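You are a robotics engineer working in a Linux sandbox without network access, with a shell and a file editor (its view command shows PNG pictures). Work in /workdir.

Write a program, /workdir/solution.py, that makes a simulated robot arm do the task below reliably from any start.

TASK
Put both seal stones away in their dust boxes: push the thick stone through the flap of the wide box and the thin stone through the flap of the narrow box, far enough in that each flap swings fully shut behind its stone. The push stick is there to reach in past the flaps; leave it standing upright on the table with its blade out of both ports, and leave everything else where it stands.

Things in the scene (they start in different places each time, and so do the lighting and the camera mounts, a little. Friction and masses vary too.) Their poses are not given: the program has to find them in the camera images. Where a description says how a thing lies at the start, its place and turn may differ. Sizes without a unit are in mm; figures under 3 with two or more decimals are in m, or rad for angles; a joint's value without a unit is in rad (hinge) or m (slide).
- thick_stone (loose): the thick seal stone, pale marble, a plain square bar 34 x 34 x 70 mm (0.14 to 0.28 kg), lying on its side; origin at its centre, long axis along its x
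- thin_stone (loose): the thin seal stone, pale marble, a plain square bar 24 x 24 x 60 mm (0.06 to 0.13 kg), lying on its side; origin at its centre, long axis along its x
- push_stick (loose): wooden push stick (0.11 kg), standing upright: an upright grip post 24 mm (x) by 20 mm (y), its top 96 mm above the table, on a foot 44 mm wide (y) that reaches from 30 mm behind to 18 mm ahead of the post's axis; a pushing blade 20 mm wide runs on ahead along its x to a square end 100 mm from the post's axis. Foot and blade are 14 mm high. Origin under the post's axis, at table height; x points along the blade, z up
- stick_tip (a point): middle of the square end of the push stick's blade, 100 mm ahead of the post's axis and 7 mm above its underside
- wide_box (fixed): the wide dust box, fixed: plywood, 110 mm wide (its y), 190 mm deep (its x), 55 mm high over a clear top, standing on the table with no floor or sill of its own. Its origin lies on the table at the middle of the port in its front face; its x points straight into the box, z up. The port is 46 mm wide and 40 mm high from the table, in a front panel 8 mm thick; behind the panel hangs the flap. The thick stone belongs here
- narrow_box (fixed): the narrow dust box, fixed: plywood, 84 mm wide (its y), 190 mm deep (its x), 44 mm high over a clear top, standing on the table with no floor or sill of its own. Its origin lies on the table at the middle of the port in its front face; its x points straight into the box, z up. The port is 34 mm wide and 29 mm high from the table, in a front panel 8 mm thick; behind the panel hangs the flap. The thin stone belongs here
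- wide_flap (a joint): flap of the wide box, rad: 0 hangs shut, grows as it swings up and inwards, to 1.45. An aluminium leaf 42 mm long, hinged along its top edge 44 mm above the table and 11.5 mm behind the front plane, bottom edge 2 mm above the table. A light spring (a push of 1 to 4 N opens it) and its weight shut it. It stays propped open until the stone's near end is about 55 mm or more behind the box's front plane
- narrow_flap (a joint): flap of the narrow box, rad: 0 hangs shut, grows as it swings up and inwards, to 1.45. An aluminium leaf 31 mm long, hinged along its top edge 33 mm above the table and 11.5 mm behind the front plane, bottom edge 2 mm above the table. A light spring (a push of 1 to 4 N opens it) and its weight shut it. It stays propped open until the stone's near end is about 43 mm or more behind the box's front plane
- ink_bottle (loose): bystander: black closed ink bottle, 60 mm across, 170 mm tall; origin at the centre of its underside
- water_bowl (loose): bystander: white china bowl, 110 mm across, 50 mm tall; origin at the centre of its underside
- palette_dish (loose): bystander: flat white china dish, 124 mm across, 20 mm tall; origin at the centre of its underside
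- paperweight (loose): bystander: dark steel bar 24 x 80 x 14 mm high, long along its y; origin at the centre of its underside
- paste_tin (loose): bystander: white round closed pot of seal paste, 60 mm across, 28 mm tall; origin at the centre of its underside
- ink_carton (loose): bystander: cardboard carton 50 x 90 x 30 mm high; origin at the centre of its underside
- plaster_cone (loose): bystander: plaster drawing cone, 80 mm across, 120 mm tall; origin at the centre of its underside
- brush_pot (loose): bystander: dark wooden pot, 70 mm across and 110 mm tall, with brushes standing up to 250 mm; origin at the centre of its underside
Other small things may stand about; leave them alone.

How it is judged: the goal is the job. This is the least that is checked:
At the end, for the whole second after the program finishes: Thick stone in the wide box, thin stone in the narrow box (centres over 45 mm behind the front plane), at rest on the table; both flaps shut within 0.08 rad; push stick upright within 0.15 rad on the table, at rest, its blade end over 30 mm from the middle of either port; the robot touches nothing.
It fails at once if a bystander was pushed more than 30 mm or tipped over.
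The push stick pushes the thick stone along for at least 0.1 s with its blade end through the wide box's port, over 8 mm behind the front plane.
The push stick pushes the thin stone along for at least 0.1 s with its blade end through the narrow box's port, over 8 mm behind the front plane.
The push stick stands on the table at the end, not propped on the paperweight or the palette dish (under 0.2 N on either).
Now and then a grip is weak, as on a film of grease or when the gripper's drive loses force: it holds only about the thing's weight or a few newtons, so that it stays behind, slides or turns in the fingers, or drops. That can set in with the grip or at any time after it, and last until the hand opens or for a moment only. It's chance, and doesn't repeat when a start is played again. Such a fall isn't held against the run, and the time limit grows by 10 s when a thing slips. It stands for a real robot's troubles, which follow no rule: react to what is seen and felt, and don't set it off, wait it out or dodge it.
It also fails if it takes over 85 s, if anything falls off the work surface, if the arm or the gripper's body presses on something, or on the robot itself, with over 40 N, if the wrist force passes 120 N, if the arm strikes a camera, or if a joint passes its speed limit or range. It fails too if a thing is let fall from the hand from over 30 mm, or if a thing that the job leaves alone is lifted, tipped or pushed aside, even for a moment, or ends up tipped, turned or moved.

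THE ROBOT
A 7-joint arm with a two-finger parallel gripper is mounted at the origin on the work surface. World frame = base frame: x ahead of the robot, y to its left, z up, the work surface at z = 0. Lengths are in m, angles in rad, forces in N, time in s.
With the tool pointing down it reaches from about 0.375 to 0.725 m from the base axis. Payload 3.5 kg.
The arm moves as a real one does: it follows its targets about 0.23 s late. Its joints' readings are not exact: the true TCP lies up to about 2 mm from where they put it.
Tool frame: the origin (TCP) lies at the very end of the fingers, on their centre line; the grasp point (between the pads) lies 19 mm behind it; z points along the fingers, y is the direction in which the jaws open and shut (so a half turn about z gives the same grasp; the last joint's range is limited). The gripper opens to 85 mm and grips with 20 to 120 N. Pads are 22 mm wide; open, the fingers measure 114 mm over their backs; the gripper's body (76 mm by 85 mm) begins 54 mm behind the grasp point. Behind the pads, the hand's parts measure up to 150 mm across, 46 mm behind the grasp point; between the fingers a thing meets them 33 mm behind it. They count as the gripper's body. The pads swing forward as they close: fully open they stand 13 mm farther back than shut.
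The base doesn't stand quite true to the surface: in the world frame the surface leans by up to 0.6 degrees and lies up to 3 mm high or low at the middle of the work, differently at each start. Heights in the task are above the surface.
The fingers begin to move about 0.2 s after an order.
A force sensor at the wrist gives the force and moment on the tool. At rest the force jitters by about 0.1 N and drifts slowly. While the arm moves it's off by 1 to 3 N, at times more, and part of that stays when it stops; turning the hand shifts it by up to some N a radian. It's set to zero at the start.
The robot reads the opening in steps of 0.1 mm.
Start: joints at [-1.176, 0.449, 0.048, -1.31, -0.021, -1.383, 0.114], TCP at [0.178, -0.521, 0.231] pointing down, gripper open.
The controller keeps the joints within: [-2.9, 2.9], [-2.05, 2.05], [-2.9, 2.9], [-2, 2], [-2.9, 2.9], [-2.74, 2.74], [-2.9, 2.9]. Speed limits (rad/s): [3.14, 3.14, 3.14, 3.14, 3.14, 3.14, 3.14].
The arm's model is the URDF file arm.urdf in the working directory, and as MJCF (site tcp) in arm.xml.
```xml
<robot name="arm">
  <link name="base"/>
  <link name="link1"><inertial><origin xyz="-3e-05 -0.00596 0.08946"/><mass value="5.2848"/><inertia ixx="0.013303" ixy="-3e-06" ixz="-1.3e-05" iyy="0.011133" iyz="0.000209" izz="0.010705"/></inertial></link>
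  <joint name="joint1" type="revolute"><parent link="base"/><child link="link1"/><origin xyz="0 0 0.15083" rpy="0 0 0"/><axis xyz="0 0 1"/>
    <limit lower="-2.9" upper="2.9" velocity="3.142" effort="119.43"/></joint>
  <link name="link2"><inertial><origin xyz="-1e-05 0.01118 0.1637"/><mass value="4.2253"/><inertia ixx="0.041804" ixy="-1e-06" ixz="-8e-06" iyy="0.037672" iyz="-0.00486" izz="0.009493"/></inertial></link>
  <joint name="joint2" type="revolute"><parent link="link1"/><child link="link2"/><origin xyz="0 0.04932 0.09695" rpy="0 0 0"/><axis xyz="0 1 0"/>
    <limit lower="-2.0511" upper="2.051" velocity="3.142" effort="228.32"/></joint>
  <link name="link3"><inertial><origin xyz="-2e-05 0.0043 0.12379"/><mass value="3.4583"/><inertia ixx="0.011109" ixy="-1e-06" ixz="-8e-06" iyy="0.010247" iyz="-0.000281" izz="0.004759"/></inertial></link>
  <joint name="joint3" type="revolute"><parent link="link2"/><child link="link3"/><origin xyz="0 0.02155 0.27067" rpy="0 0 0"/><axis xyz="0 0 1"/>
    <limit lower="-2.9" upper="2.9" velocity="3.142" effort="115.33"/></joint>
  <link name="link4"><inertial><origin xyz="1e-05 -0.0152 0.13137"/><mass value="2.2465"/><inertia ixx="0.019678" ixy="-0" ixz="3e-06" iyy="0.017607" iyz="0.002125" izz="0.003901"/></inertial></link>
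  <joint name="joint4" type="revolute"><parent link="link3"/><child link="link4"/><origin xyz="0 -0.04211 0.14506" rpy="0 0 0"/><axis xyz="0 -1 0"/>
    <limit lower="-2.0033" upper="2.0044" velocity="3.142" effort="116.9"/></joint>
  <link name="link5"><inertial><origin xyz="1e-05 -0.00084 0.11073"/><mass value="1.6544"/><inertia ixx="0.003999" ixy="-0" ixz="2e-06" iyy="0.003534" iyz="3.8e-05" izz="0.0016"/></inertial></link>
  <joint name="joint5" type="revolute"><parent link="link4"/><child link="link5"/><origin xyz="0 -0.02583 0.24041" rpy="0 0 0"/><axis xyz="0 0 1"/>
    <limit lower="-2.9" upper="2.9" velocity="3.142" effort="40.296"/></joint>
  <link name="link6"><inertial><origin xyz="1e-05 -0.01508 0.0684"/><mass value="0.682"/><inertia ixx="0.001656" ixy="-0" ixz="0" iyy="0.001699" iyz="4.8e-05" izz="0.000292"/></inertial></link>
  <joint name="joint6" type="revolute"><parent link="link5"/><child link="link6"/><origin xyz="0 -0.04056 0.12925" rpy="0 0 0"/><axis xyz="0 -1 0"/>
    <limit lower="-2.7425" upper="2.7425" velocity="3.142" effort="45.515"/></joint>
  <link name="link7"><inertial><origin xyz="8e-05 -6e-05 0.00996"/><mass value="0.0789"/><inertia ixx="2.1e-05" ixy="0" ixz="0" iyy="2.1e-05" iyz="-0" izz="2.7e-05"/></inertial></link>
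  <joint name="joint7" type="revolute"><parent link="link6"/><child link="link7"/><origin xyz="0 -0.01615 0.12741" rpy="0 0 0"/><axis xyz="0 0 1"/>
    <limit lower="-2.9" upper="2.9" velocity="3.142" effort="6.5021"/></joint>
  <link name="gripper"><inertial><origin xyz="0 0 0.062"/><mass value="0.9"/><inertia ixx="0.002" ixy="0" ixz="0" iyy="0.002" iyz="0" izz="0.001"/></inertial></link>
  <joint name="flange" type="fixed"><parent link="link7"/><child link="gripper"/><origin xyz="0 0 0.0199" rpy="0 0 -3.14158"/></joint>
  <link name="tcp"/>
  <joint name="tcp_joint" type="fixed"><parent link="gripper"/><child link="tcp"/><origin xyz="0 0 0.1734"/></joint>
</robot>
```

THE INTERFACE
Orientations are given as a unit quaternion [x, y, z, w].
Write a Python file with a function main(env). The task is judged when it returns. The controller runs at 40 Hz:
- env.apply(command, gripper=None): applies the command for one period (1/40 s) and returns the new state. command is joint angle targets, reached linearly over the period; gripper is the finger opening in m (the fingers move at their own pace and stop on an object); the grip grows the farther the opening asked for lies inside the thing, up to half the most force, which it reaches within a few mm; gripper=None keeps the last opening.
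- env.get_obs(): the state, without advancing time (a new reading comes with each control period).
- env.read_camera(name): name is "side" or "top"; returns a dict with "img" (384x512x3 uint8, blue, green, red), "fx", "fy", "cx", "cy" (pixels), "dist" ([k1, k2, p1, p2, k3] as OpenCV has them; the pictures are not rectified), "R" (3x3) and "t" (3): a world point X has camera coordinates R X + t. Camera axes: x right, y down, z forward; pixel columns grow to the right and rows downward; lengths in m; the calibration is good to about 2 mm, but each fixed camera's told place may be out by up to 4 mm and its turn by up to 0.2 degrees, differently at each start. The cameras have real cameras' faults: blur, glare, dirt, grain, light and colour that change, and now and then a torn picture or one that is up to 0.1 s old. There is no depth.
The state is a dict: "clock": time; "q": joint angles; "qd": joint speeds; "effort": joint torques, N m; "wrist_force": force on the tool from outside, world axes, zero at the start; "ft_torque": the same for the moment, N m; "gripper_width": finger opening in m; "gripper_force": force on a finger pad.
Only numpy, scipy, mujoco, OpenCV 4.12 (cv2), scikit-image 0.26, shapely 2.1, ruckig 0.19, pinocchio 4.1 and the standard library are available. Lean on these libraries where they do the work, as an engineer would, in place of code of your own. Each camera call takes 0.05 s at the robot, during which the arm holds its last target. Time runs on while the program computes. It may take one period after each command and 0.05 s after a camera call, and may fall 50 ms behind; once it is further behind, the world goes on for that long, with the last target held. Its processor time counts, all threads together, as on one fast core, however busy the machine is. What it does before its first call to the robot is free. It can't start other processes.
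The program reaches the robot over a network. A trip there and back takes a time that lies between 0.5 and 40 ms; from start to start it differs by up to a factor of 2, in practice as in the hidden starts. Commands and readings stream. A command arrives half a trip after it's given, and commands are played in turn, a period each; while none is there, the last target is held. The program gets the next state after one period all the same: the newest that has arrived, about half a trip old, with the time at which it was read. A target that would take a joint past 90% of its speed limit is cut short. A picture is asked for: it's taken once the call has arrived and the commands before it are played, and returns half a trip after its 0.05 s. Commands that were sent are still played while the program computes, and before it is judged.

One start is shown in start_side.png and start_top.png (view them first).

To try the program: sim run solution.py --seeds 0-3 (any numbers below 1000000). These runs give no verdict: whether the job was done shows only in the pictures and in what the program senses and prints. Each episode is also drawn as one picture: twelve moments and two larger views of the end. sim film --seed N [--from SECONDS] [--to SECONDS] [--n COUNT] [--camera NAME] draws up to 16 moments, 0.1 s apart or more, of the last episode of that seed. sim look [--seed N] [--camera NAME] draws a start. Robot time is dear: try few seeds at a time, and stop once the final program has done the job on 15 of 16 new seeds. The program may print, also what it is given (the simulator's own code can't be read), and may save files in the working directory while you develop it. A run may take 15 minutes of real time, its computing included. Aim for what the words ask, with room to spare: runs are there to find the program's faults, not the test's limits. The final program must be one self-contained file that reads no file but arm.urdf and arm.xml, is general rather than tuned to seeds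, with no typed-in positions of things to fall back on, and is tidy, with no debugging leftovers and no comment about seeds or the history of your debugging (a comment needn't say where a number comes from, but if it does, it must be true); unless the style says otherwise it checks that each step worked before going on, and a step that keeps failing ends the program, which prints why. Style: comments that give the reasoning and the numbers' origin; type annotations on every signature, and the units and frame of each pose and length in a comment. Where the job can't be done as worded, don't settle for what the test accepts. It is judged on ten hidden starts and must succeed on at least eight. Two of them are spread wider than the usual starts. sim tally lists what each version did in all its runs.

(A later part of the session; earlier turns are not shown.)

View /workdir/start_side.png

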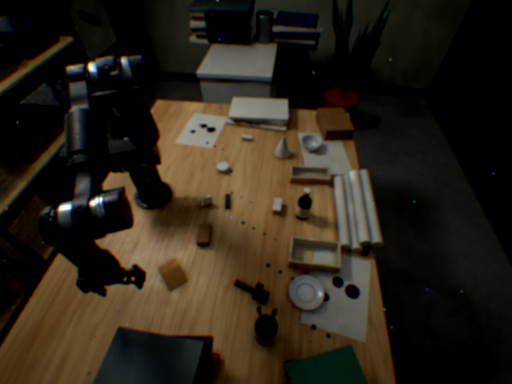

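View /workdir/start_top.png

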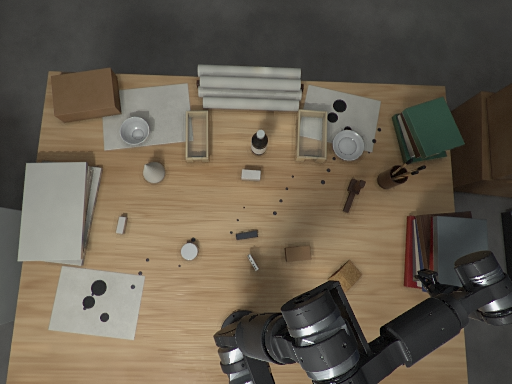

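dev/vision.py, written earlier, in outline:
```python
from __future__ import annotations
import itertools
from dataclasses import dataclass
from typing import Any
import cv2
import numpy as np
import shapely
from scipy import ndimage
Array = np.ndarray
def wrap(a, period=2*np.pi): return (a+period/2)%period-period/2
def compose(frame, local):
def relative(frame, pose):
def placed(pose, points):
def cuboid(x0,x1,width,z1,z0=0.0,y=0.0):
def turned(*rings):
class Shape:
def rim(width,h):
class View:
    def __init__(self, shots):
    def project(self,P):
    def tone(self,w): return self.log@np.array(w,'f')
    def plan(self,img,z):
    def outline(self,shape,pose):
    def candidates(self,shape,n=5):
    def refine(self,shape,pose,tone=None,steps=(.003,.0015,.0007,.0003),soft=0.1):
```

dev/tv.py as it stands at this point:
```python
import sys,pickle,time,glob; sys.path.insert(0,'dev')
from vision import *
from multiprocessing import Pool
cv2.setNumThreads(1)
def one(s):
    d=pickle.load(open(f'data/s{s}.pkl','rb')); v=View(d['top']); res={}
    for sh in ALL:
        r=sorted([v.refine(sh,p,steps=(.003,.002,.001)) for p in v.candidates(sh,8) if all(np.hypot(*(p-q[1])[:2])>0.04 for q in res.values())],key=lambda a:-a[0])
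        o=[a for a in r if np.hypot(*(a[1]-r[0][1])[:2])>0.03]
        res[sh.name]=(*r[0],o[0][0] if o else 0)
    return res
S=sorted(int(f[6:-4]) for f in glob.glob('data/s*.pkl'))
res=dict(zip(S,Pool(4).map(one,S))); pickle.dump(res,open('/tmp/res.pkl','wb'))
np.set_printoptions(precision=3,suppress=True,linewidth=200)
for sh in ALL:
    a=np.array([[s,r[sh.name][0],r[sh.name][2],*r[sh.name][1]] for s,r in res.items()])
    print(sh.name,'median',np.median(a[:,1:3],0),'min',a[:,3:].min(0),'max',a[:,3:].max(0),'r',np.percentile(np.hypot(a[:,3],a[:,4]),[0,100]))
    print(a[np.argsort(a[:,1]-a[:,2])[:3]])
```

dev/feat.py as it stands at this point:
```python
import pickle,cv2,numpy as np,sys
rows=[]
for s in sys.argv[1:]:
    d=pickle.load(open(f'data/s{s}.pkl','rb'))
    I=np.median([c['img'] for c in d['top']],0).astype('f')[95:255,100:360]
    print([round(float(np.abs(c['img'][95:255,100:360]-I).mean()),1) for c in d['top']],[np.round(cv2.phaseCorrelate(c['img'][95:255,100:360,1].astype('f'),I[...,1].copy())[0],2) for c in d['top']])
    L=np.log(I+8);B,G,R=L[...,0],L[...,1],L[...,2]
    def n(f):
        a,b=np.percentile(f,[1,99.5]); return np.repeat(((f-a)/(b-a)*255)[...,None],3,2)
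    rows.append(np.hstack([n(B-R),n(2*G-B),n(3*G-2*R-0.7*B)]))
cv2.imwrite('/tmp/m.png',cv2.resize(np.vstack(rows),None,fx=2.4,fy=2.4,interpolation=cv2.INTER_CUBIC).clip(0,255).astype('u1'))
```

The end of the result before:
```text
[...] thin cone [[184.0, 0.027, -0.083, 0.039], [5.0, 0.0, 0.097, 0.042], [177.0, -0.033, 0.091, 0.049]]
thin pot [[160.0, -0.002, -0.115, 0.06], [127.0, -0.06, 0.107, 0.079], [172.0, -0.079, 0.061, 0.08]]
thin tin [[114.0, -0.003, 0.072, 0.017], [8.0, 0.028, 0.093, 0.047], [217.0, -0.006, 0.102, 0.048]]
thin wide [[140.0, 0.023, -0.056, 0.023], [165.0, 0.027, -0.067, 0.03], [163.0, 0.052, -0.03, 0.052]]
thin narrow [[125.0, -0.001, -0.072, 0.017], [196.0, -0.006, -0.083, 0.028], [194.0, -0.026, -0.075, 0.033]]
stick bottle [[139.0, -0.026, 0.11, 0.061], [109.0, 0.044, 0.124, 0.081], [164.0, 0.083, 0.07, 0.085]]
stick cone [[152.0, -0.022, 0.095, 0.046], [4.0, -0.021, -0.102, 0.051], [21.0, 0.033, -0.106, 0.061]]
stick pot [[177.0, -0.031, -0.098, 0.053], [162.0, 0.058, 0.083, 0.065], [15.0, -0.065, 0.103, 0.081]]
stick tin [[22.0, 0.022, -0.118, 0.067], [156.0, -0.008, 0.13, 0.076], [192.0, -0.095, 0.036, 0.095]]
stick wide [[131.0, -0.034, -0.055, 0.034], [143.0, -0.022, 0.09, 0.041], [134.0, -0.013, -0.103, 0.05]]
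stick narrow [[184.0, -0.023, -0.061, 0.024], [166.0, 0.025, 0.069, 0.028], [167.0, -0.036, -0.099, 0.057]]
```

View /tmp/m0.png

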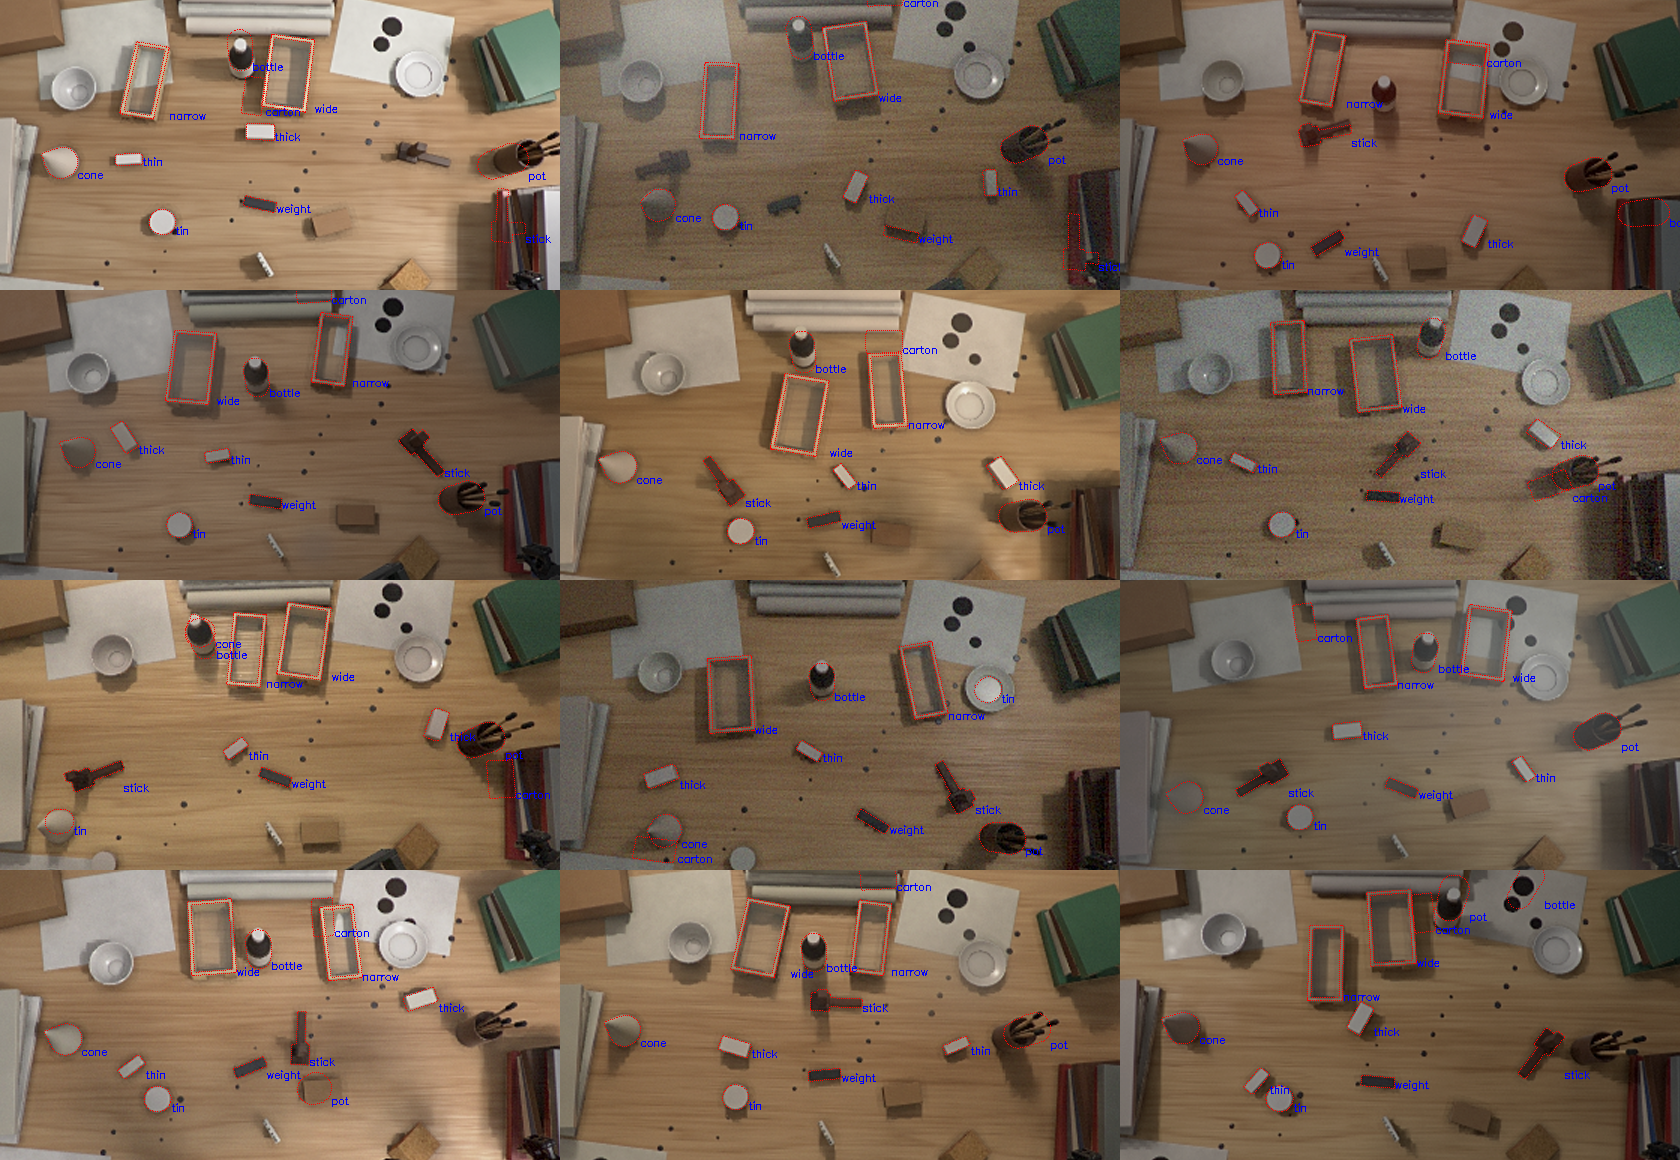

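```bash
cd /workdir; cat > /tmp/k.py <<'E'
import mujoco,numpy as np,pickle,sys
sys.path.insert(0,'dev'); from vision import compose
from scipy.spatial.transform import Rotation as Ro
from scipy.optimize import least_squares
np.set_printoptions(precision=3,suppress=True,linewidth=200)
m=mujoco.MjModel.from_xml_path('arm.xml');d=mujoco.MjData(m)
def fk(q): d.qpos[:]=q; mujoco.mj_kinematics(m,d); return d.site_xpos[0].copy(),d.site_xmat[0].reshape(3,3).copy()
q0=np.array([-1.176, 0.449, 0.048, -1.31, -0.021, -1.383, 0.114]);print(*fk(q0))
for z in (.01,.065,.15,.3):
  for r in (.37,.39,.41,.43,.68,.72,.76):
    Rt=Ro.from_euler('ZX',[0,np.pi]).as_matrix()
    def f(q):
        p,R=fk(q); return np.r_[p-[r,0,z],Ro.from_matrix(R@Rt.T).as_rotvec(),q[2]]
    s=least_squares(f,np.r_[0,q0[1:]]); print(z,r,s.x,round(s.cost,6))
res=pickle.load(open('/tmp/res.pkl','rb'))
print(np.percentile([np.hypot(*compose(r[b][1],[-.155,0,0])[:2]) for r in res.values() for b in('wide','narrow')],[0,2,5,10,25,50]))
E
python /tmp/k.py
```

```text
[ 0.177 -0.521  0.231] [[ 0.322 -0.947  0.   ]
 [-0.947 -0.322  0.   ]
 [ 0.    -0.    -1.   ]]
0.01 0.37 [ 0.146  0.381 -0.    -2.151  0.    -0.61   0.146] 0.0
0.01 0.39 [ 0.138  0.414  0.    -2.093  0.    -0.634  0.138] 0.0
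0.01 0.41 [ 0.132  0.447 -0.    -2.034  0.    -0.66   0.132] 0.0
0.01 0.43 [ 0.125  0.48   0.    -1.974 -0.    -0.687  0.125] 0.0
0.01 0.68 [ 0.079  0.965 -0.    -1.035  0.    -1.142  0.079] 0.0
0.01 0.72 [ 0.075  1.078 -0.    -0.806 -0.    -1.258  0.075] 0.0
0.01 0.76 [ 0.071  1.234 -0.    -0.484 -0.    -1.423  0.071] 0.0
0.065 0.37 [ 0.146  0.261 -0.    -2.105  0.    -0.776  0.146] 0.0
0.065 0.39 [ 0.138  0.3    0.    -2.048  0.    -0.794  0.138] 0.0
0.065 0.41 [ 0.132  0.339 -0.    -1.991  0.    -0.813  0.132] 0.0
0.065 0.43 [ 0.125  0.377 -0.    -1.931  0.    -0.833  0.125] 0.0
0.065 0.68 [ 0.079  0.907  0.    -0.988  0.    -1.246  0.079] 0.0
0.065 0.72 [ 0.075  1.029  0.    -0.749 -0.    -1.363  0.075] 0.0
0.065 0.76 [ 0.071  1.207  0.    -0.39  -0.    -1.544  0.071] 0.0
0.15 0.37 [ 0.146  0.118 -0.    -1.992 -0.    -1.031  0.146] 0.0
0.15 0.39 [ 0.138  0.163 -0.    -1.939 -0.    -1.04   0.138] 0.0
0.15 0.41 [ 0.132  0.208  0.    -1.884 -0.    -1.05   0.132] 0.0
0.15 0.43 [ 0.125  0.252 -0.    -1.827 -0.    -1.063  0.125] 0.0
0.15 0.68 [ 0.079  0.848 -0.    -0.863  0.    -1.43   0.079] 0.0
0.15 0.72 [ 0.075  0.993 -0.    -0.588  0.    -1.56   0.075] 0.0
0.15 0.76 [ 0.071  1.285  0.    -0.    -0.    -1.856  0.071] 1e-05
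0.3 0.37 [ 0.146 -0.003  0.    -1.689 -0.    -1.455  0.146] 0.0
0.3 0.39 [ 0.138  0.046 -0.    -1.64  -0.    -1.456  0.138] 0.0
0.3 0.41 [ 0.132  0.094  0.    -1.588 -0.    -1.46   0.132] 0.0
0.3 0.43 [ 0.125  0.142  0.    -1.533 -0.    -1.466  0.125] 0.0
0.3 0.68 [ 0.079  0.905 -0.    -0.346 -0.    -1.89   0.079] 0.0
0.3 0.72 [ 0.077  1.091  0.    -0.    -0.001 -2.045  0.077] 0.000258
0.3 0.76 [ 0.076  1.111  0.    -0.    -0.001 -2.015  0.076] 0.001625
[0.364 0.376 0.391 0.416 0.455 0.492]
```

```bash
cd /workdir; cat > /tmp/k2.py <<'E'
exec(open('/tmp/k.py').read().split('for z in')[0])
for r in (.43,.55,.69):
  for q3 in (0,.3,.6,.9):
    Rt=Ro.from_euler('ZX',[0,np.pi]).as_matrix()
    def f(q):
        p,R=fk(q); return np.r_[p-[r,0,.065],Ro.from_matrix(R@Rt.T).as_rotvec(),q[2]-q3]
    print(r,least_squares(f,np.r_[0,q0[1:]]).x)
E
python /tmp/k2.py
```

```text
[ 0.177 -0.521  0.231] [[ 0.322 -0.947  0.   ]
 [-0.947 -0.322  0.   ]
 [ 0.    -0.    -1.   ]]
0.43 [ 0.125  0.377 -0.    -1.931  0.    -0.833  0.125]
0.43 [-0.122  0.326  0.3   -2.004 -0.129 -0.83   0.25 ]
0.43 [-0.371  0.299  0.6   -2.07  -0.226 -0.835  0.361]
0.43 [-0.614  0.296  0.9   -2.13  -0.309 -0.849  0.472]
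0.55 [ 0.098  0.61  -0.    -1.541  0.    -0.99   0.098]
0.55 [-0.113  0.56   0.3   -1.623 -0.189 -0.987  0.248]
0.55 [-0.332  0.545  0.6   -1.7   -0.354 -1.007  0.392]
0.55 [-0.547  0.571  0.9   -1.769 -0.509 -1.053  0.537]
0.69 [ 0.078  0.935 -0.    -0.934  0.    -1.272  0.078]
0.69 [-0.065  0.881  0.3   -1.026 -0.241 -1.266  0.203]
0.69 [-0.225  0.864  0.6   -1.115 -0.463 -1.289  0.331]
0.69 [-0.387  0.892  0.9   -1.196 -0.675 -1.348  0.457]
```

```bash
cd /workdir; cat > dev/p1.py <<'E'
"""Put both seal stones away in their dust boxes with the push stick.

1. Find the things by fitting their known outlines to the camera pictures.
2. Seat each stone: carry it to its port and feed its nose in under the flap by hand.
   The cameras alone are not good enough for a port with 5 mm to spare, so this is felt.
3. Take the stick, push both stones home, stand the stick down, and check the result.
Whatever blocks a step, or cannot be gripped as the step needs, is first moved to bare
table (stones and stick only). When a thing slips, it is looked for and taken up again.

Units are m, rad, N and s. The frame is the robot's base ("world") unless one is named.
  pose  (x, y, yaw) of a thing's origin on the table
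  hand  (x, y, z, yaw, tilt, elbow): TCP, heading of the tool's x axis, lean of the wrist
        towards that heading (a turn about the jaw axis), and the angle of joint 3
"""
from __future__ import annotations

import itertools
from collections.abc import Callable, Iterator, Sequence
from dataclasses import dataclass
from typing import Any

import cv2
import mujoco
import numpy as np
import ruckig
import shapely
from numpy.typing import ArrayLike
from scipy.spatial import cKDTree

Array = np.ndarray
Tone = tuple[float, float, float]
PERIOD = 1 / 40  # s, of the controller


class Setback(Exception):
    """A step went wrong, but looking again and retrying may mend it."""


class GiveUp(Exception):
    """The job cannot be finished."""


# ------------------------------------------------------------------------- geometry

def wrap(angle: float, period: float = 2 * np.pi) -> float:
    """The angle, brought to within half a period of zero."""
    return (angle + period / 2) % period - period / 2


def compose(frame: ArrayLike, local: ArrayLike) -> Array:
    """World poses of `local` poses given in the frames of the world poses `frame`."""
    frame, local = np.asarray(frame, float), np.asarray(local, float)
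    cos, sin = np.cos(frame[..., 2]), np.sin(frame[..., 2])
    return np.stack([frame[..., 0] + cos * local[..., 0] - sin * local[..., 1],
                     frame[..., 1] + sin * local[..., 0] + cos * local[..., 1],
                     frame[..., 2] + local[..., 2]], -1)


def relative(frame: Array, pose: Array) -> Array:
    """World poses, expressed in the frame of the world pose `frame`."""
    return compose([0, 0, -frame[2]], pose - [frame[0], frame[1], 0])


def placed(pose: Array, points: Array) -> Array:
    """World (x, y, z) of points given in the frame of a thing that stands at `pose`."""
    world = compose(pose, points)
    world[..., 2] = points[..., 2]
    return world


def hand_axes(hand: Array) -> Array:
    """World axes (columns) of the hand frame: at the TCP, y along the jaws, z to the wrist."""
    cy, sy, ct, st = np.cos(hand[3]), np.sin(hand[3]), np.cos(hand[4]), np.sin(hand[4])
    return np.array([[cy * ct, -sy, cy * st], [sy * ct, cy, sy * st], [-st, 0, ct]])


def raised(hand: Array, rise: float) -> Array:
    """The same hand, `rise` m higher."""
    return hand + [0, 0, rise, 0, 0, 0]


# ----------------------------------------------------------------------- the things

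def block(back: float, front: float, width: float, top: float,
          bottom: float = 0.0, side: float = 0.0) -> Array:
    """A cuboid as its lower and upper ring of corners; m, in the thing's frame."""
    left, right = side + width / 2, side - width / 2
    ring = [(back, right), (front, right), (front, left), (back, left)]
    return np.array([[(x, y, z) for x, y in ring] for z in (bottom, top)])


def turned(lower_radius: float, upper_radius: float, top: float) -> Array:
    """A cylinder or cone on the table as its lower and upper ring; m, in the thing's frame."""
    angles = np.linspace(0, 2 * np.pi, 16, endpoint=False)
    return np.array([[(radius * np.cos(a), radius * np.sin(a), z) for a in angles]
                     for radius, z in ((lower_radius, 0.0), (upper_radius, top))])


def rim(width: float, height: float) -> tuple[Array, ...]:
    """The top edges of a dust box's walls, all taken as thick as its 8 mm front panel."""
    wall, depth = 0.008, 0.190
    return (block(0, wall, width, height, height),
            block(depth - wall, depth, width, height, height),
            block(0, depth, wall, height, height, (width - wall) / 2),
            block(0, depth, wall, height, height, (wall - width) / 2))


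# Tones are weights on log (blue, green, red) that make a thing brighter than the orange
# table. Differences of logs ignore exposure and white balance; weights that sum to zero
# ignore shadows too. They were chosen by eye from pictures of the scene.
GREY: Tone = (1.0, 0.0, -1.0)
PALE: Tone = (1.0, 0.0, -0.7)
BLACK: Tone = (0.6, 0.0, -1.0)
DARK: Tone = (0.0, -0.5, -0.5)
BROWN: Tone = (0.3, -1.5, 0.6)
PLYWOOD: Tone = (-0.4, 1.2, 0.2)


@dataclass(frozen=True, eq=False)
class Thing:
    """A thing's shape (m, own frame, sizes from the task) and how to search for it."""
    name: str
    parts: tuple[Array, ...]             # convex pieces whose outline is matched
    tones: tuple[Tone, ...]              # tried in turn until one gives a clear match
    level: float                         # m above the table where its outline mostly lies
    yaws: range = range(1)               # degrees tried in the coarse search
    radii: tuple[float, float] = (0.2, 0.92)   # m from the base axis that are searched
    extra: tuple[Array, ...] = ()        # further pieces, only to keep clear of

    def footprint(self) -> shapely.Polygon:
        """The matched pieces seen from above, in the thing's frame."""
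        return shapely.union_all([shapely.Polygon(part[0, :, :2]) for part in self.parts])

    def surface(self) -> Array:
        """Points about 12 mm apart on the thing's sides: half a finger's width."""
        points = []
        for part in self.parts + self.extra:
            edges = np.roll(part, -1, 1) - part
            along = np.linspace(0, 1, round(np.abs(edges).max() / 0.012) or 1, endpoint=False)
            lower, upper = np.concatenate([part + share * edges for share in along], 1)
            levels = 2 + int((upper - lower)[0, 2] / 0.02)
            points.append(np.linspace(lower, upper, levels).reshape(-1, 3))
        return np.unique(np.vstack(points), axis=0)


IN_REACH = (0.3, 0.8)  # m: the arm's reach, plus the distance from a grip to a thing's middle
THICK = Thing("thick stone", (block(-0.035, 0.035, 0.034, 0.034),), (PALE, GREY), 0.025,
              range(0, 180, 15), IN_REACH)
THIN = Thing("thin stone", (block(-0.030, 0.030, 0.024, 0.024),), (PALE, GREY), 0.018,
             range(0, 180, 15), IN_REACH)
STICK = Thing("push stick", (block(-0.030, 0.018, 0.044, 0.014), block(0, 0.100, 0.020, 0.014),
                             block(-0.012, 0.012, 0.020, 0.096)), (BROWN, BLACK, DARK), 0.008,
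              range(0, 360, 10), IN_REACH)
# A rim looks the same from both ends; only a port that faces the robot can be served.
WIDE = Thing("wide box", rim(0.110, 0.055), (PLYWOOD,), 0.055, range(-39, 40, 3))
NARROW = Thing("narrow box", rim(0.084, 0.044), (PLYWOOD,), 0.044, range(-39, 40, 3))
# The bottle's shoulder and the brushes' spread were estimated from the pictures.
BOTTLE = Thing("ink bottle", (turned(0.030, 0.030, 0.120),), (GREY, BLACK), 0.06,
               extra=(turned(0.030, 0.026, 0.170),))
POT = Thing("brush pot", (turned(0.035, 0.035, 0.110),), (DARK, BROWN), 0.04,
            extra=(turned(0.028, 0.042, 0.250),))
CONE = Thing("plaster cone", (turned(0.040, 0.001, 0.120),), (GREY,), 0.0)
TIN = Thing("paste tin", (turned(0.030, 0.030, 0.028),), (PALE,), 0.02)
WEIGHT = Thing("paperweight", (block(-0.012, 0.012, 0.080, 0.014),), (BLACK,), 0.01,
               range(0, 180, 15), (0.2, 0.8))
MOVABLE = (THICK, THIN, STICK)
TALL = (BOTTLE, POT, CONE)
THINGS = (WIDE, NARROW, *MOVABLE, *TALL, TIN, WEIGHT)
SURFACE = {thing: thing.surface() for thing in THINGS}   # m, each in its own frame
BLADE = 0.100  # m from the stick's post axis to its tip


# --------------------------------------------------------------------------- vision

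CELL = 0.003  # m per cell of the table plan, a little under the top camera's 3.7 mm a pixel
PLAN = np.stack(np.meshgrid(np.arange(0.14, 0.98, CELL), np.arange(-0.66, 0.66, CELL),
                            indexing="ij"), -1)   # world (x, y) of the cells
# Match scores are the share of an outline that lies on an edge of the right sign.
CLEAR_MATCH = 0.85   # no look-alike scores this high, so the search can stop
POOR_MATCH = 0.55    # a job's thing that scores less is taken as not found


def sample(image: Array, pixels: Array) -> Array:
    """The image's values at fractional (column, row) positions."""
    return cv2.remap(image, pixels, None, cv2.INTER_CUBIC, borderMode=cv2.BORDER_REPLICATE)


@dataclass(frozen=True)
class Match:
    """Where a thing seems to stand (pose, in the world as the camera has it), and how surely."""
    score: float
    pose: Array


class View:
    """One camera's picture of the still scene, merged from several shots."""

    def __init__(self, shots: Sequence[dict[str, Any]]) -> None:
        self.camera = {key: np.asarray(shots[0][key], float)
                       for key in ("fx", "fy", "cx", "cy", "dist", "R", "t")}
        # The 12 grey levels keep grain in black areas from exploding in the log. Flicker
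        # is levelled first, so that the median removes grain and torn pictures.
        logs = np.log(np.array([shot["img"] for shot in shots], np.float32) + 12)
        self.log = np.median(logs - logs[:, ::4, ::4].mean((1, 2), keepdims=True), 0)

    def project(self, points: Array) -> Array:
        """Pixels of world points. cv2.projectPoints is too slow: it also builds Jacobians."""
        cam = self.camera
        seen = points @ cam["R"].T + cam["t"]
        x, y = seen[..., 0] / seen[..., 2], seen[..., 1] / seen[..., 2]
        k1, k2, p1, p2, k3 = cam["dist"]
        r2 = x * x + y * y
        radial = 1 + r2 * (k1 + r2 * (k2 + r2 * k3))
        column = (x * radial + 2 * p1 * x * y + p2 * (r2 + 2 * x * x)) * cam["fx"] + cam["cx"]
        row = (y * radial + p1 * (r2 + 2 * y * y) + 2 * p2 * x * y) * cam["fy"] + cam["cy"]
        return np.stack([column, row], -1).astype(np.float32)

    def toned(self, tone: Tone) -> Array:
        """The picture as a single channel."""
        return cv2.transform(self.log, np.array([tone]))

    def plan(self, tone: Tone, level: float) -> Array:
        """The toned picture, resampled on the table plan at `level` m above the table."""
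        cells = np.dstack([PLAN, np.full(PLAN.shape[:2], level)])
        return sample(self.toned(tone), self.project(cells))

    def outline(self, thing: Thing, pose: Array) -> tuple[Array, Array]:
        """Points on the thing's silhouette (own frame) and outward normals (in the picture)."""
        points, normals, hulls = [], [], []
        for part in thing.parts:
            corners = part.reshape(-1, 3)
            pixels = self.project(placed(pose, corners))
            hull = cv2.convexHull(pixels, returnPoints=False)[:, 0]
            hulls.append(shapely.Polygon(pixels[hull]))
            for a, b in zip(hull, np.roll(hull, -1)):
                edge = pixels[b] - pixels[a]
                length = float(np.hypot(*edge))
                if count := round(length / 1.3):   # closer samples would repeat each other
                    shares = (np.arange(count)[:, None] + 0.5) / count
                    points.append(corners[a] + shares * (corners[b] - corners[a]))
                    normals.append(np.tile([edge[1] / length, -edge[0] / length], (count, 1)))
        points, normals = np.vstack(points), np.vstack(normals).astype(np.float32)
        beyond = self.project(placed(pose, points)) + 0.3 * normals
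        outer = ~shapely.contains_xy(shapely.union_all(hulls), beyond)
        return points[outer], normals[outer]

    def candidates(self, thing: Thing, tone: Tone, count: int = 5) -> list[Array]:
        """Rough poses at which the thing's footprint is best ringed by edges.

        The gradient is capped at unit length, so a faint whole outline beats a glaring
        part of one. Its flux through an outline is the sum of its divergence inside,
        which one correlation gives for the whole table at once.
        """
        slope_x, slope_y = np.gradient(cv2.GaussianBlur(self.plan(tone, thing.level), (0, 0), 0.7))
        size = np.sqrt(slope_x ** 2 + slope_y ** 2 + 0.04 ** 2)   # plays down the wood's grain
        inflow = -np.gradient(slope_x / size, axis=0) - np.gradient(slope_y / size, axis=1)
        if thing not in (WIDE, NARROW):   # unlike a flat rim, a solid strays from its footprint
            inflow = cv2.GaussianBlur(inflow, (0, 0), 1.0)
        footprint = thing.footprint()
        shapely.prepare(footprint)
        middle = np.array([footprint.envelope.centroid.x, 0, 0])
        half = int(shapely.minimum_bounding_radius(footprint) / CELL) + 2
        cells = np.moveaxis(np.mgrid[-half:half + 1, -half:half + 1, :1][..., 0], 0, -1) * CELL
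        flux = []
        for yaw in np.radians(thing.yaws):
            local = compose([0, 0, -yaw], cells) + middle
            inside = shapely.contains_xy(footprint, local[..., 0], local[..., 1])
            flux.append(cv2.filter2D(inflow, -1, inside.astype(np.float32),
                                     borderType=cv2.BORDER_CONSTANT))
        flux = np.array(flux)
        radius = np.hypot(PLAN[..., 0], PLAN[..., 1])
        best = flux.max(0) * ((thing.radii[0] < radius) & (radius < thing.radii[1]))
        poses = []
        for _ in range(count):
            _, _, _, (j, i) = cv2.minMaxLoc(best)
            yaw = np.radians(thing.yaws[flux[:, i, j].argmax()])
            poses.append(compose([*PLAN[i, j], yaw], -middle))
            cv2.circle(best, (j, i), 5, 0, cv2.FILLED)
        return poses

    def fit(self, thing: Thing, pose: Array, tone: Tone, steps: Sequence[float],
            blur: float = 0.7, up_to: float = np.inf) -> Match:
        """Slide and turn the silhouette onto the edges, on lattices of `steps` m.

        Contrast is read `blur` pixels to each side of the outline, and only on the part
        of the thing whose own x is under `up_to` m.
        """
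        image = self.toned(tone)
        corners = np.vstack([part[0] for part in thing.parts])
        middle = np.array([(corners[:, 0].min() + corners[:, 0].max()) / 2, 0, 0])
        lever = np.hypot(*(corners - middle)[:, :2].T).max()
        ticks = np.arange(-2, 3)
        turns = ticks / lever if len(thing.yaws) > 1 else [0]
        lattice = np.array(list(itertools.product(ticks, ticks, turns)))
        points, normals = self.outline(thing, pose)
        points, normals = points[points[:, 0] < up_to], normals[points[:, 0] < up_to]
        for step in steps:
            trials = compose(compose(pose, middle + step * lattice), -middle)
            pixels = self.project(placed(trials[:, None], points))
            contrast = sample(image, pixels - blur * normals) - sample(image, pixels + blur * normals)
            scores = (contrast / np.hypot(contrast, 0.1)).mean(1)   # a 10 % step is an edge
            pose = trials[scores.argmax()]
        return Match(float(scores.max()), pose)

    def polish(self, thing: Thing, pose: Array, up_to: float = np.inf) -> Match:
        """The thing's exact pose, from one that is within about 12 mm."""
        tones = (GREY,) if thing in (THICK, THIN) else thing.tones   # blind to shaded faces
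        steps = (0.003, 0.002, 0.001, 0.0005, 0.00025)
        return max((self.fit(thing, pose, tone, steps, up_to=up_to) for tone in tones),
                   key=lambda match: match.score)

    def search(self, thing: Thing) -> list[Match]:
        """The likeliest places of the thing on the whole table."""
        matches: list[Match] = []
        for tone in thing.tones:
            steps = (0.006, 0.003, 0.001) if thing in TALL else (0.0025, 0.0015, 0.0007)
            matches += [self.fit(thing, pose, tone, steps) for pose in self.candidates(thing, tone)]
            if max(match.score for match in matches) > CLEAR_MATCH:
                break
        return matches

    def clutter(self) -> Array:
        """World (x, y), 12 mm apart, of all that does not look like bare table."""
        odd = np.zeros(PLAN.shape[:2], np.uint8)
        for tone, limit in ((GREY, 0.12), (DARK, 0.22)):   # both above the wood's own figure
            plan = cv2.GaussianBlur(self.plan(tone, 0.02), (0, 0), 1.0)
            levels = np.clip(128 + 80 * (plan - np.median(plan)), 0, 255).astype(np.uint8)
            # A median over 150 mm follows broad shadows, but not things of a hand's size.
            odd |= cv2.absdiff(levels, cv2.medianBlur(levels, 51)) > 80 * limit
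            if tone == GREY:   # paper and china can be too large for that median
                odd |= levels > 128 + 80 * 0.35
        odd = cv2.morphologyEx(odd, cv2.MORPH_OPEN, np.ones((2, 2), np.uint8))
        _, labels, stats, _ = cv2.connectedComponentsWithStats(odd)
        spans = stats[:, [cv2.CC_STAT_WIDTH, cv2.CC_STAT_HEIGHT]].max(1) * CELL
        large = (labels > 0) & (spans[labels] > 0.028)   # smaller ones are ink drops
        return PLAN[::4, ::4][cv2.dilate(large.astype(np.uint8), np.ones((3, 3)))[::4, ::4] > 0]


def identify(top: View, side: View | None, things: Sequence[Thing],
             taken: Sequence[Array] = ()) -> dict[Thing, Match]:
    """Find the things, surest first; a place that is `taken` (poses) holds nothing else."""
    claims = []
    for thing in things:
        for match in top.search(thing):
            score = match.score
            if side is not None and thing in TALL:
                # From above, a blot or a lid passes for a tall thing; from the side it can't.
                steps = (0.003,)   # just covers the two cameras' disagreement
                score = (score + max(side.fit(thing, match.pose, tone, steps, blur=1.5).score
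                                     for tone in thing.tones)) / 2
            claims.append((score, thing, match.pose))
    found: dict[Thing, Match] = {}
    places = list(taken)
    for _, thing, pose in sorted(claims, key=lambda claim: -claim[0]):
        # Two stones that touch still have their middles 29 mm apart.
        if thing not in found and all(np.hypot(*(pose - other)[:2]) > 0.025 for other in places):
            found[thing] = top.polish(thing, pose)
            places.append(pose)
    return found
E
cat > dev/tv.py <<'E'
import sys,pickle,time,glob,os; sys.path[:0]=['dev','.']
exec('from solution import *' if os.path.exists('solution.py') else 'from p1 import *')
from multiprocessing import Pool
cv2.setNumThreads(1)
def one(s):
    d=pickle.load(open(f'data/s{s}.pkl','rb')); t=time.process_time(); v=View(d['top']); sd=View(d['side'][:3]) if 'side' in d else None
    r=identify(v,sd,THINGS); c=v.clutter(); t=time.process_time()-t
    im=cv2.resize(d['top'][0]['img'],None,fx=1.5,fy=1.5,interpolation=cv2.INTER_CUBIC)
    for q in (v.project(np.c_[c,c[:,0]*0+.02])+.5)*1.5: im[int(q[1]):int(q[1])+2,int(q[0])]=(0,255,0)
    for th,m in r.items():
        p=(v.project(placed(m.pose,v.outline(th,m.pose)[0]))+.5)*1.5
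        for q in p: im[int(q[1]),int(q[0])]=(0,0,255)
        cv2.putText(im,th.name,tuple(p.max(0).astype(int).tolist()),0,0.35,(255,0,0))
    cv2.imwrite(f'/tmp/ov{s}.png',im[130:450,120:680])
    if sd: print(s,round(t,2),[(1000*(sd.fit(th,r[th].pose,th.tones[-1] if th!=STICK else BROWN,(.003,.002,.001,.0005),blur=1.3).pose-r[th].pose)[:2]).round(1).tolist() for th in (WIDE,NARROW,STICK,THICK,THIN)])
    return {k.name:(m.score,m.pose) for k,m in r.items()}
S=sorted(int(f[6:-4]) for f in glob.glob('data/s*.pkl'))
res=dict(zip(S,Pool(4).map(one,S))); pickle.dump(res,open('/tmp/res.pkl','wb'))
for th in THINGS: print(th.name,sorted((round(r.get(th.name,[0])[0],2),s) for s,r in res.items())[:7])
for k,(a,b,c,d) in {'paste tin':(.15,.5,.05,.4),'plaster cone':(.26,.68,.3,.55),'brush pot':(.25,.65,-.62,-.38),'ink bottle':(.55,.82,-.2,.2),'push stick':(.25,.65,-.49,.5),'paperweight':(.25,.5,-.15,.15)}.items():
    print('odd',k,[s for s,r in res.items() if k not in r or not(a<r[k][1][0]<b and c<r[k][1][1]<d)])
E
cat > dev/mont.py <<'E'
import sys,cv2,numpy as np
im=[cv2.imread(f'/tmp/ov{s}.png') for s in sys.argv[1:]]
cv2.imwrite('/tmp/m.png',np.vstack([np.hstack(im[i:i+3]) for i in range(0,len(im),3)]))
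E
OMP_NUM_THREADS=1 python -u dev/tv.py; python dev/mont.py 1 2 4 5 6 9 11 12 15 18 20 23
```

View /tmp/m.png

```text
9 1.33 [[-7.3, -2.4], [-6.7, 0.8], [-7.2, -0.6], [-7.4, 0.9], [-13.0, 3.5]]
18 2.0 [[3.9, 1.1], [6.6, -5.0], [-0.5, 2.0], [-4.3, 14.9], [-4.7, 12.4]]
0 2.16 [[-3.4, 3.3], [-4.3, -2.8], [-6.7, 2.4], [-7.8, 13.2], [-7.2, 8.1]]
10 1.35 [[-0.9, 12.8], [0.7, 6.1], [-4.3, 10.8], [-5.5, 14.7], [-1.4, 13.2]]
1 1.25 [[4.1, -9.6], [6.1, -11.5], [4.3, -8.8], [4.2, -4.3], [2.3, -2.7]]
19 1.83 [[3.2, -10.7], [1.6, -5.9], [-0.6, -2.6], [-3.4, 6.3], [-3.7, 2.5]]
11 1.54 [[5.4, 1.0], [6.1, -3.3], [5.0, -2.6], [-0.7, 12.5], [0.9, 9.6]]
2 1.29 [[-1.5, 3.3], [0.2, -1.9], [-1.3, 2.2], [-3.5, 14.5], [-4.3, 7.1]]
20 1.86 [[0.5, -4.4], [2.2, -8.4], [3.4, -0.2], [2.6, -2.8], [0.5, 2.4]]
12 1.71 [[-4.6, -4.4], [-6.4, -8.4], [-3.4, 2.9], [-9.0, 4.1], [-9.5, -1.7]]
3 1.31 [[2.4, 2.9], [2.9, -0.9], [-0.2, -4.1], [0.6, -2.4], [0.2, 6.0]]
4 1.37 [[-0.1, -1.0], [3.4, -1.0], [0.0, 3.4], [0.8, 1.5], [0.3, 10.5]]
13 1.77 [[-4.7, -1.6], [-3.0, 5.5], [-5.2, -1.6], [-9.9, 12.9], [-8.3, 10.8]]
21 2.58 [[-3.9, -8.1], [-4.2, -7.4], [-5.5, -11.7], [-1.5, -2.6], [-8.1, 2.8]]
5 1.37 [[7.7, -9.2], [7.5, -6.4], [0.7, -3.1], [-0.6, 7.6], [4.1, 14.1]]
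14 1.49 [[-0.4, 4.4], [0.8, -4.3], [4.6, -12.2], [2.6, 2.4], [-1.1, 2.7]]
22 1.7 [[2.0, -0.2], [0.9, 5.0], [0.5, 2.7], [4.7, 1.9], [-3.1, 9.1]]
15 1.27 [[2.1, -4.9], [4.9, -9.2], [-0.7, -8.8], [-0.9, 1.3], [-1.0, -1.5]]
6 1.68 [[2.4, 4.8], [3.7, 3.1], [1.5, 4.8], [-0.3, 10.5], [0.5, 11.5]]
23 1.73 [[-5.8, -1.6], [-5.0, -4.3], [-4.8, -1.2], [-4.6, 7.9], [-5.1, 11.4]]
7 1.27 [[3.1, 0.5], [-1.9, -4.4], [-0.9, 0.8], [-2.6, 13.3], [-2.4, 9.3]]
16 1.31 [[3.4, -2.1], [3.0, -3.2], [0.3, -1.2], [-0.2, 0.4], [-0.9, 9.9]]
17 1.62 [[3.5, 0.9], [5.8, -8.1], [3.9, -7.3], [-3.2, 10.6], [1.9, 4.2]]
8 1.72 [[-3.4, -9.5], [-0.4, -7.4], [0.4, -2.9], [-1.4, -0.9], [-3.5, 2.5]]
wide box [(0.64, 156), (0.65, 193), (0.66, 216), (0.69, 191), (0.69, 194), (0.71, 101), (0.72, 127)]
narrow box [(0.58, 15), (0.64, 120), (0.64, 158), (0.65, 155), (0.67, 117), (0.68, 184), (0.69, 197)]
thick stone [(0.63, 193), (0.65, 134), (0.69, 125), (0.71, 192), (0.73, 144), (0.75, 14), (0.75, 146)]
thin stone [(0.71, 153), (0.71, 156), (0.79, 177), (0.83, 150), (0.83, 154), (0.84, 157), (0.85, 108)]
push stick [(0.67, 160), (0.68, 166), (0.83, 115), (0.84, 150), (0.85, 137), (0.87, 170), (0.87, 183)]
ink bottle [(0.38, 166), (0.49, 134), (0.5, 173), (0.52, 114), (0.52, 115), (0.53, 160), (0.55, 148)]
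brush pot [(0.47, 139), (0.5, 155), (0.69, 11), (0.7, 217), (0.71, 219), (0.72, 162), (0.74, 191)]
plaster cone [(0.43, 157), (0.48, 5), (0.5, 156), (0.52, 151), (0.53, 158), (0.54, 128), (0.58, 162)]
paste tin [(0.63, 175), (0.84, 144), (0.87, 116), (0.89, 11), (0.89, 177), (0.89, 198), (0.9, 16)]
paperweight [(0.77, 22), (0.83, 152), (0.84, 111), (0.86, 156), (0.87, 120), (0.89, 211), (0.9, 130)]
odd paste tin []
odd plaster cone [5, 157, 162]
odd brush pot [12, 155]
odd ink bottle [129, 160, 166]
odd push stick [160]
odd paperweight []
```

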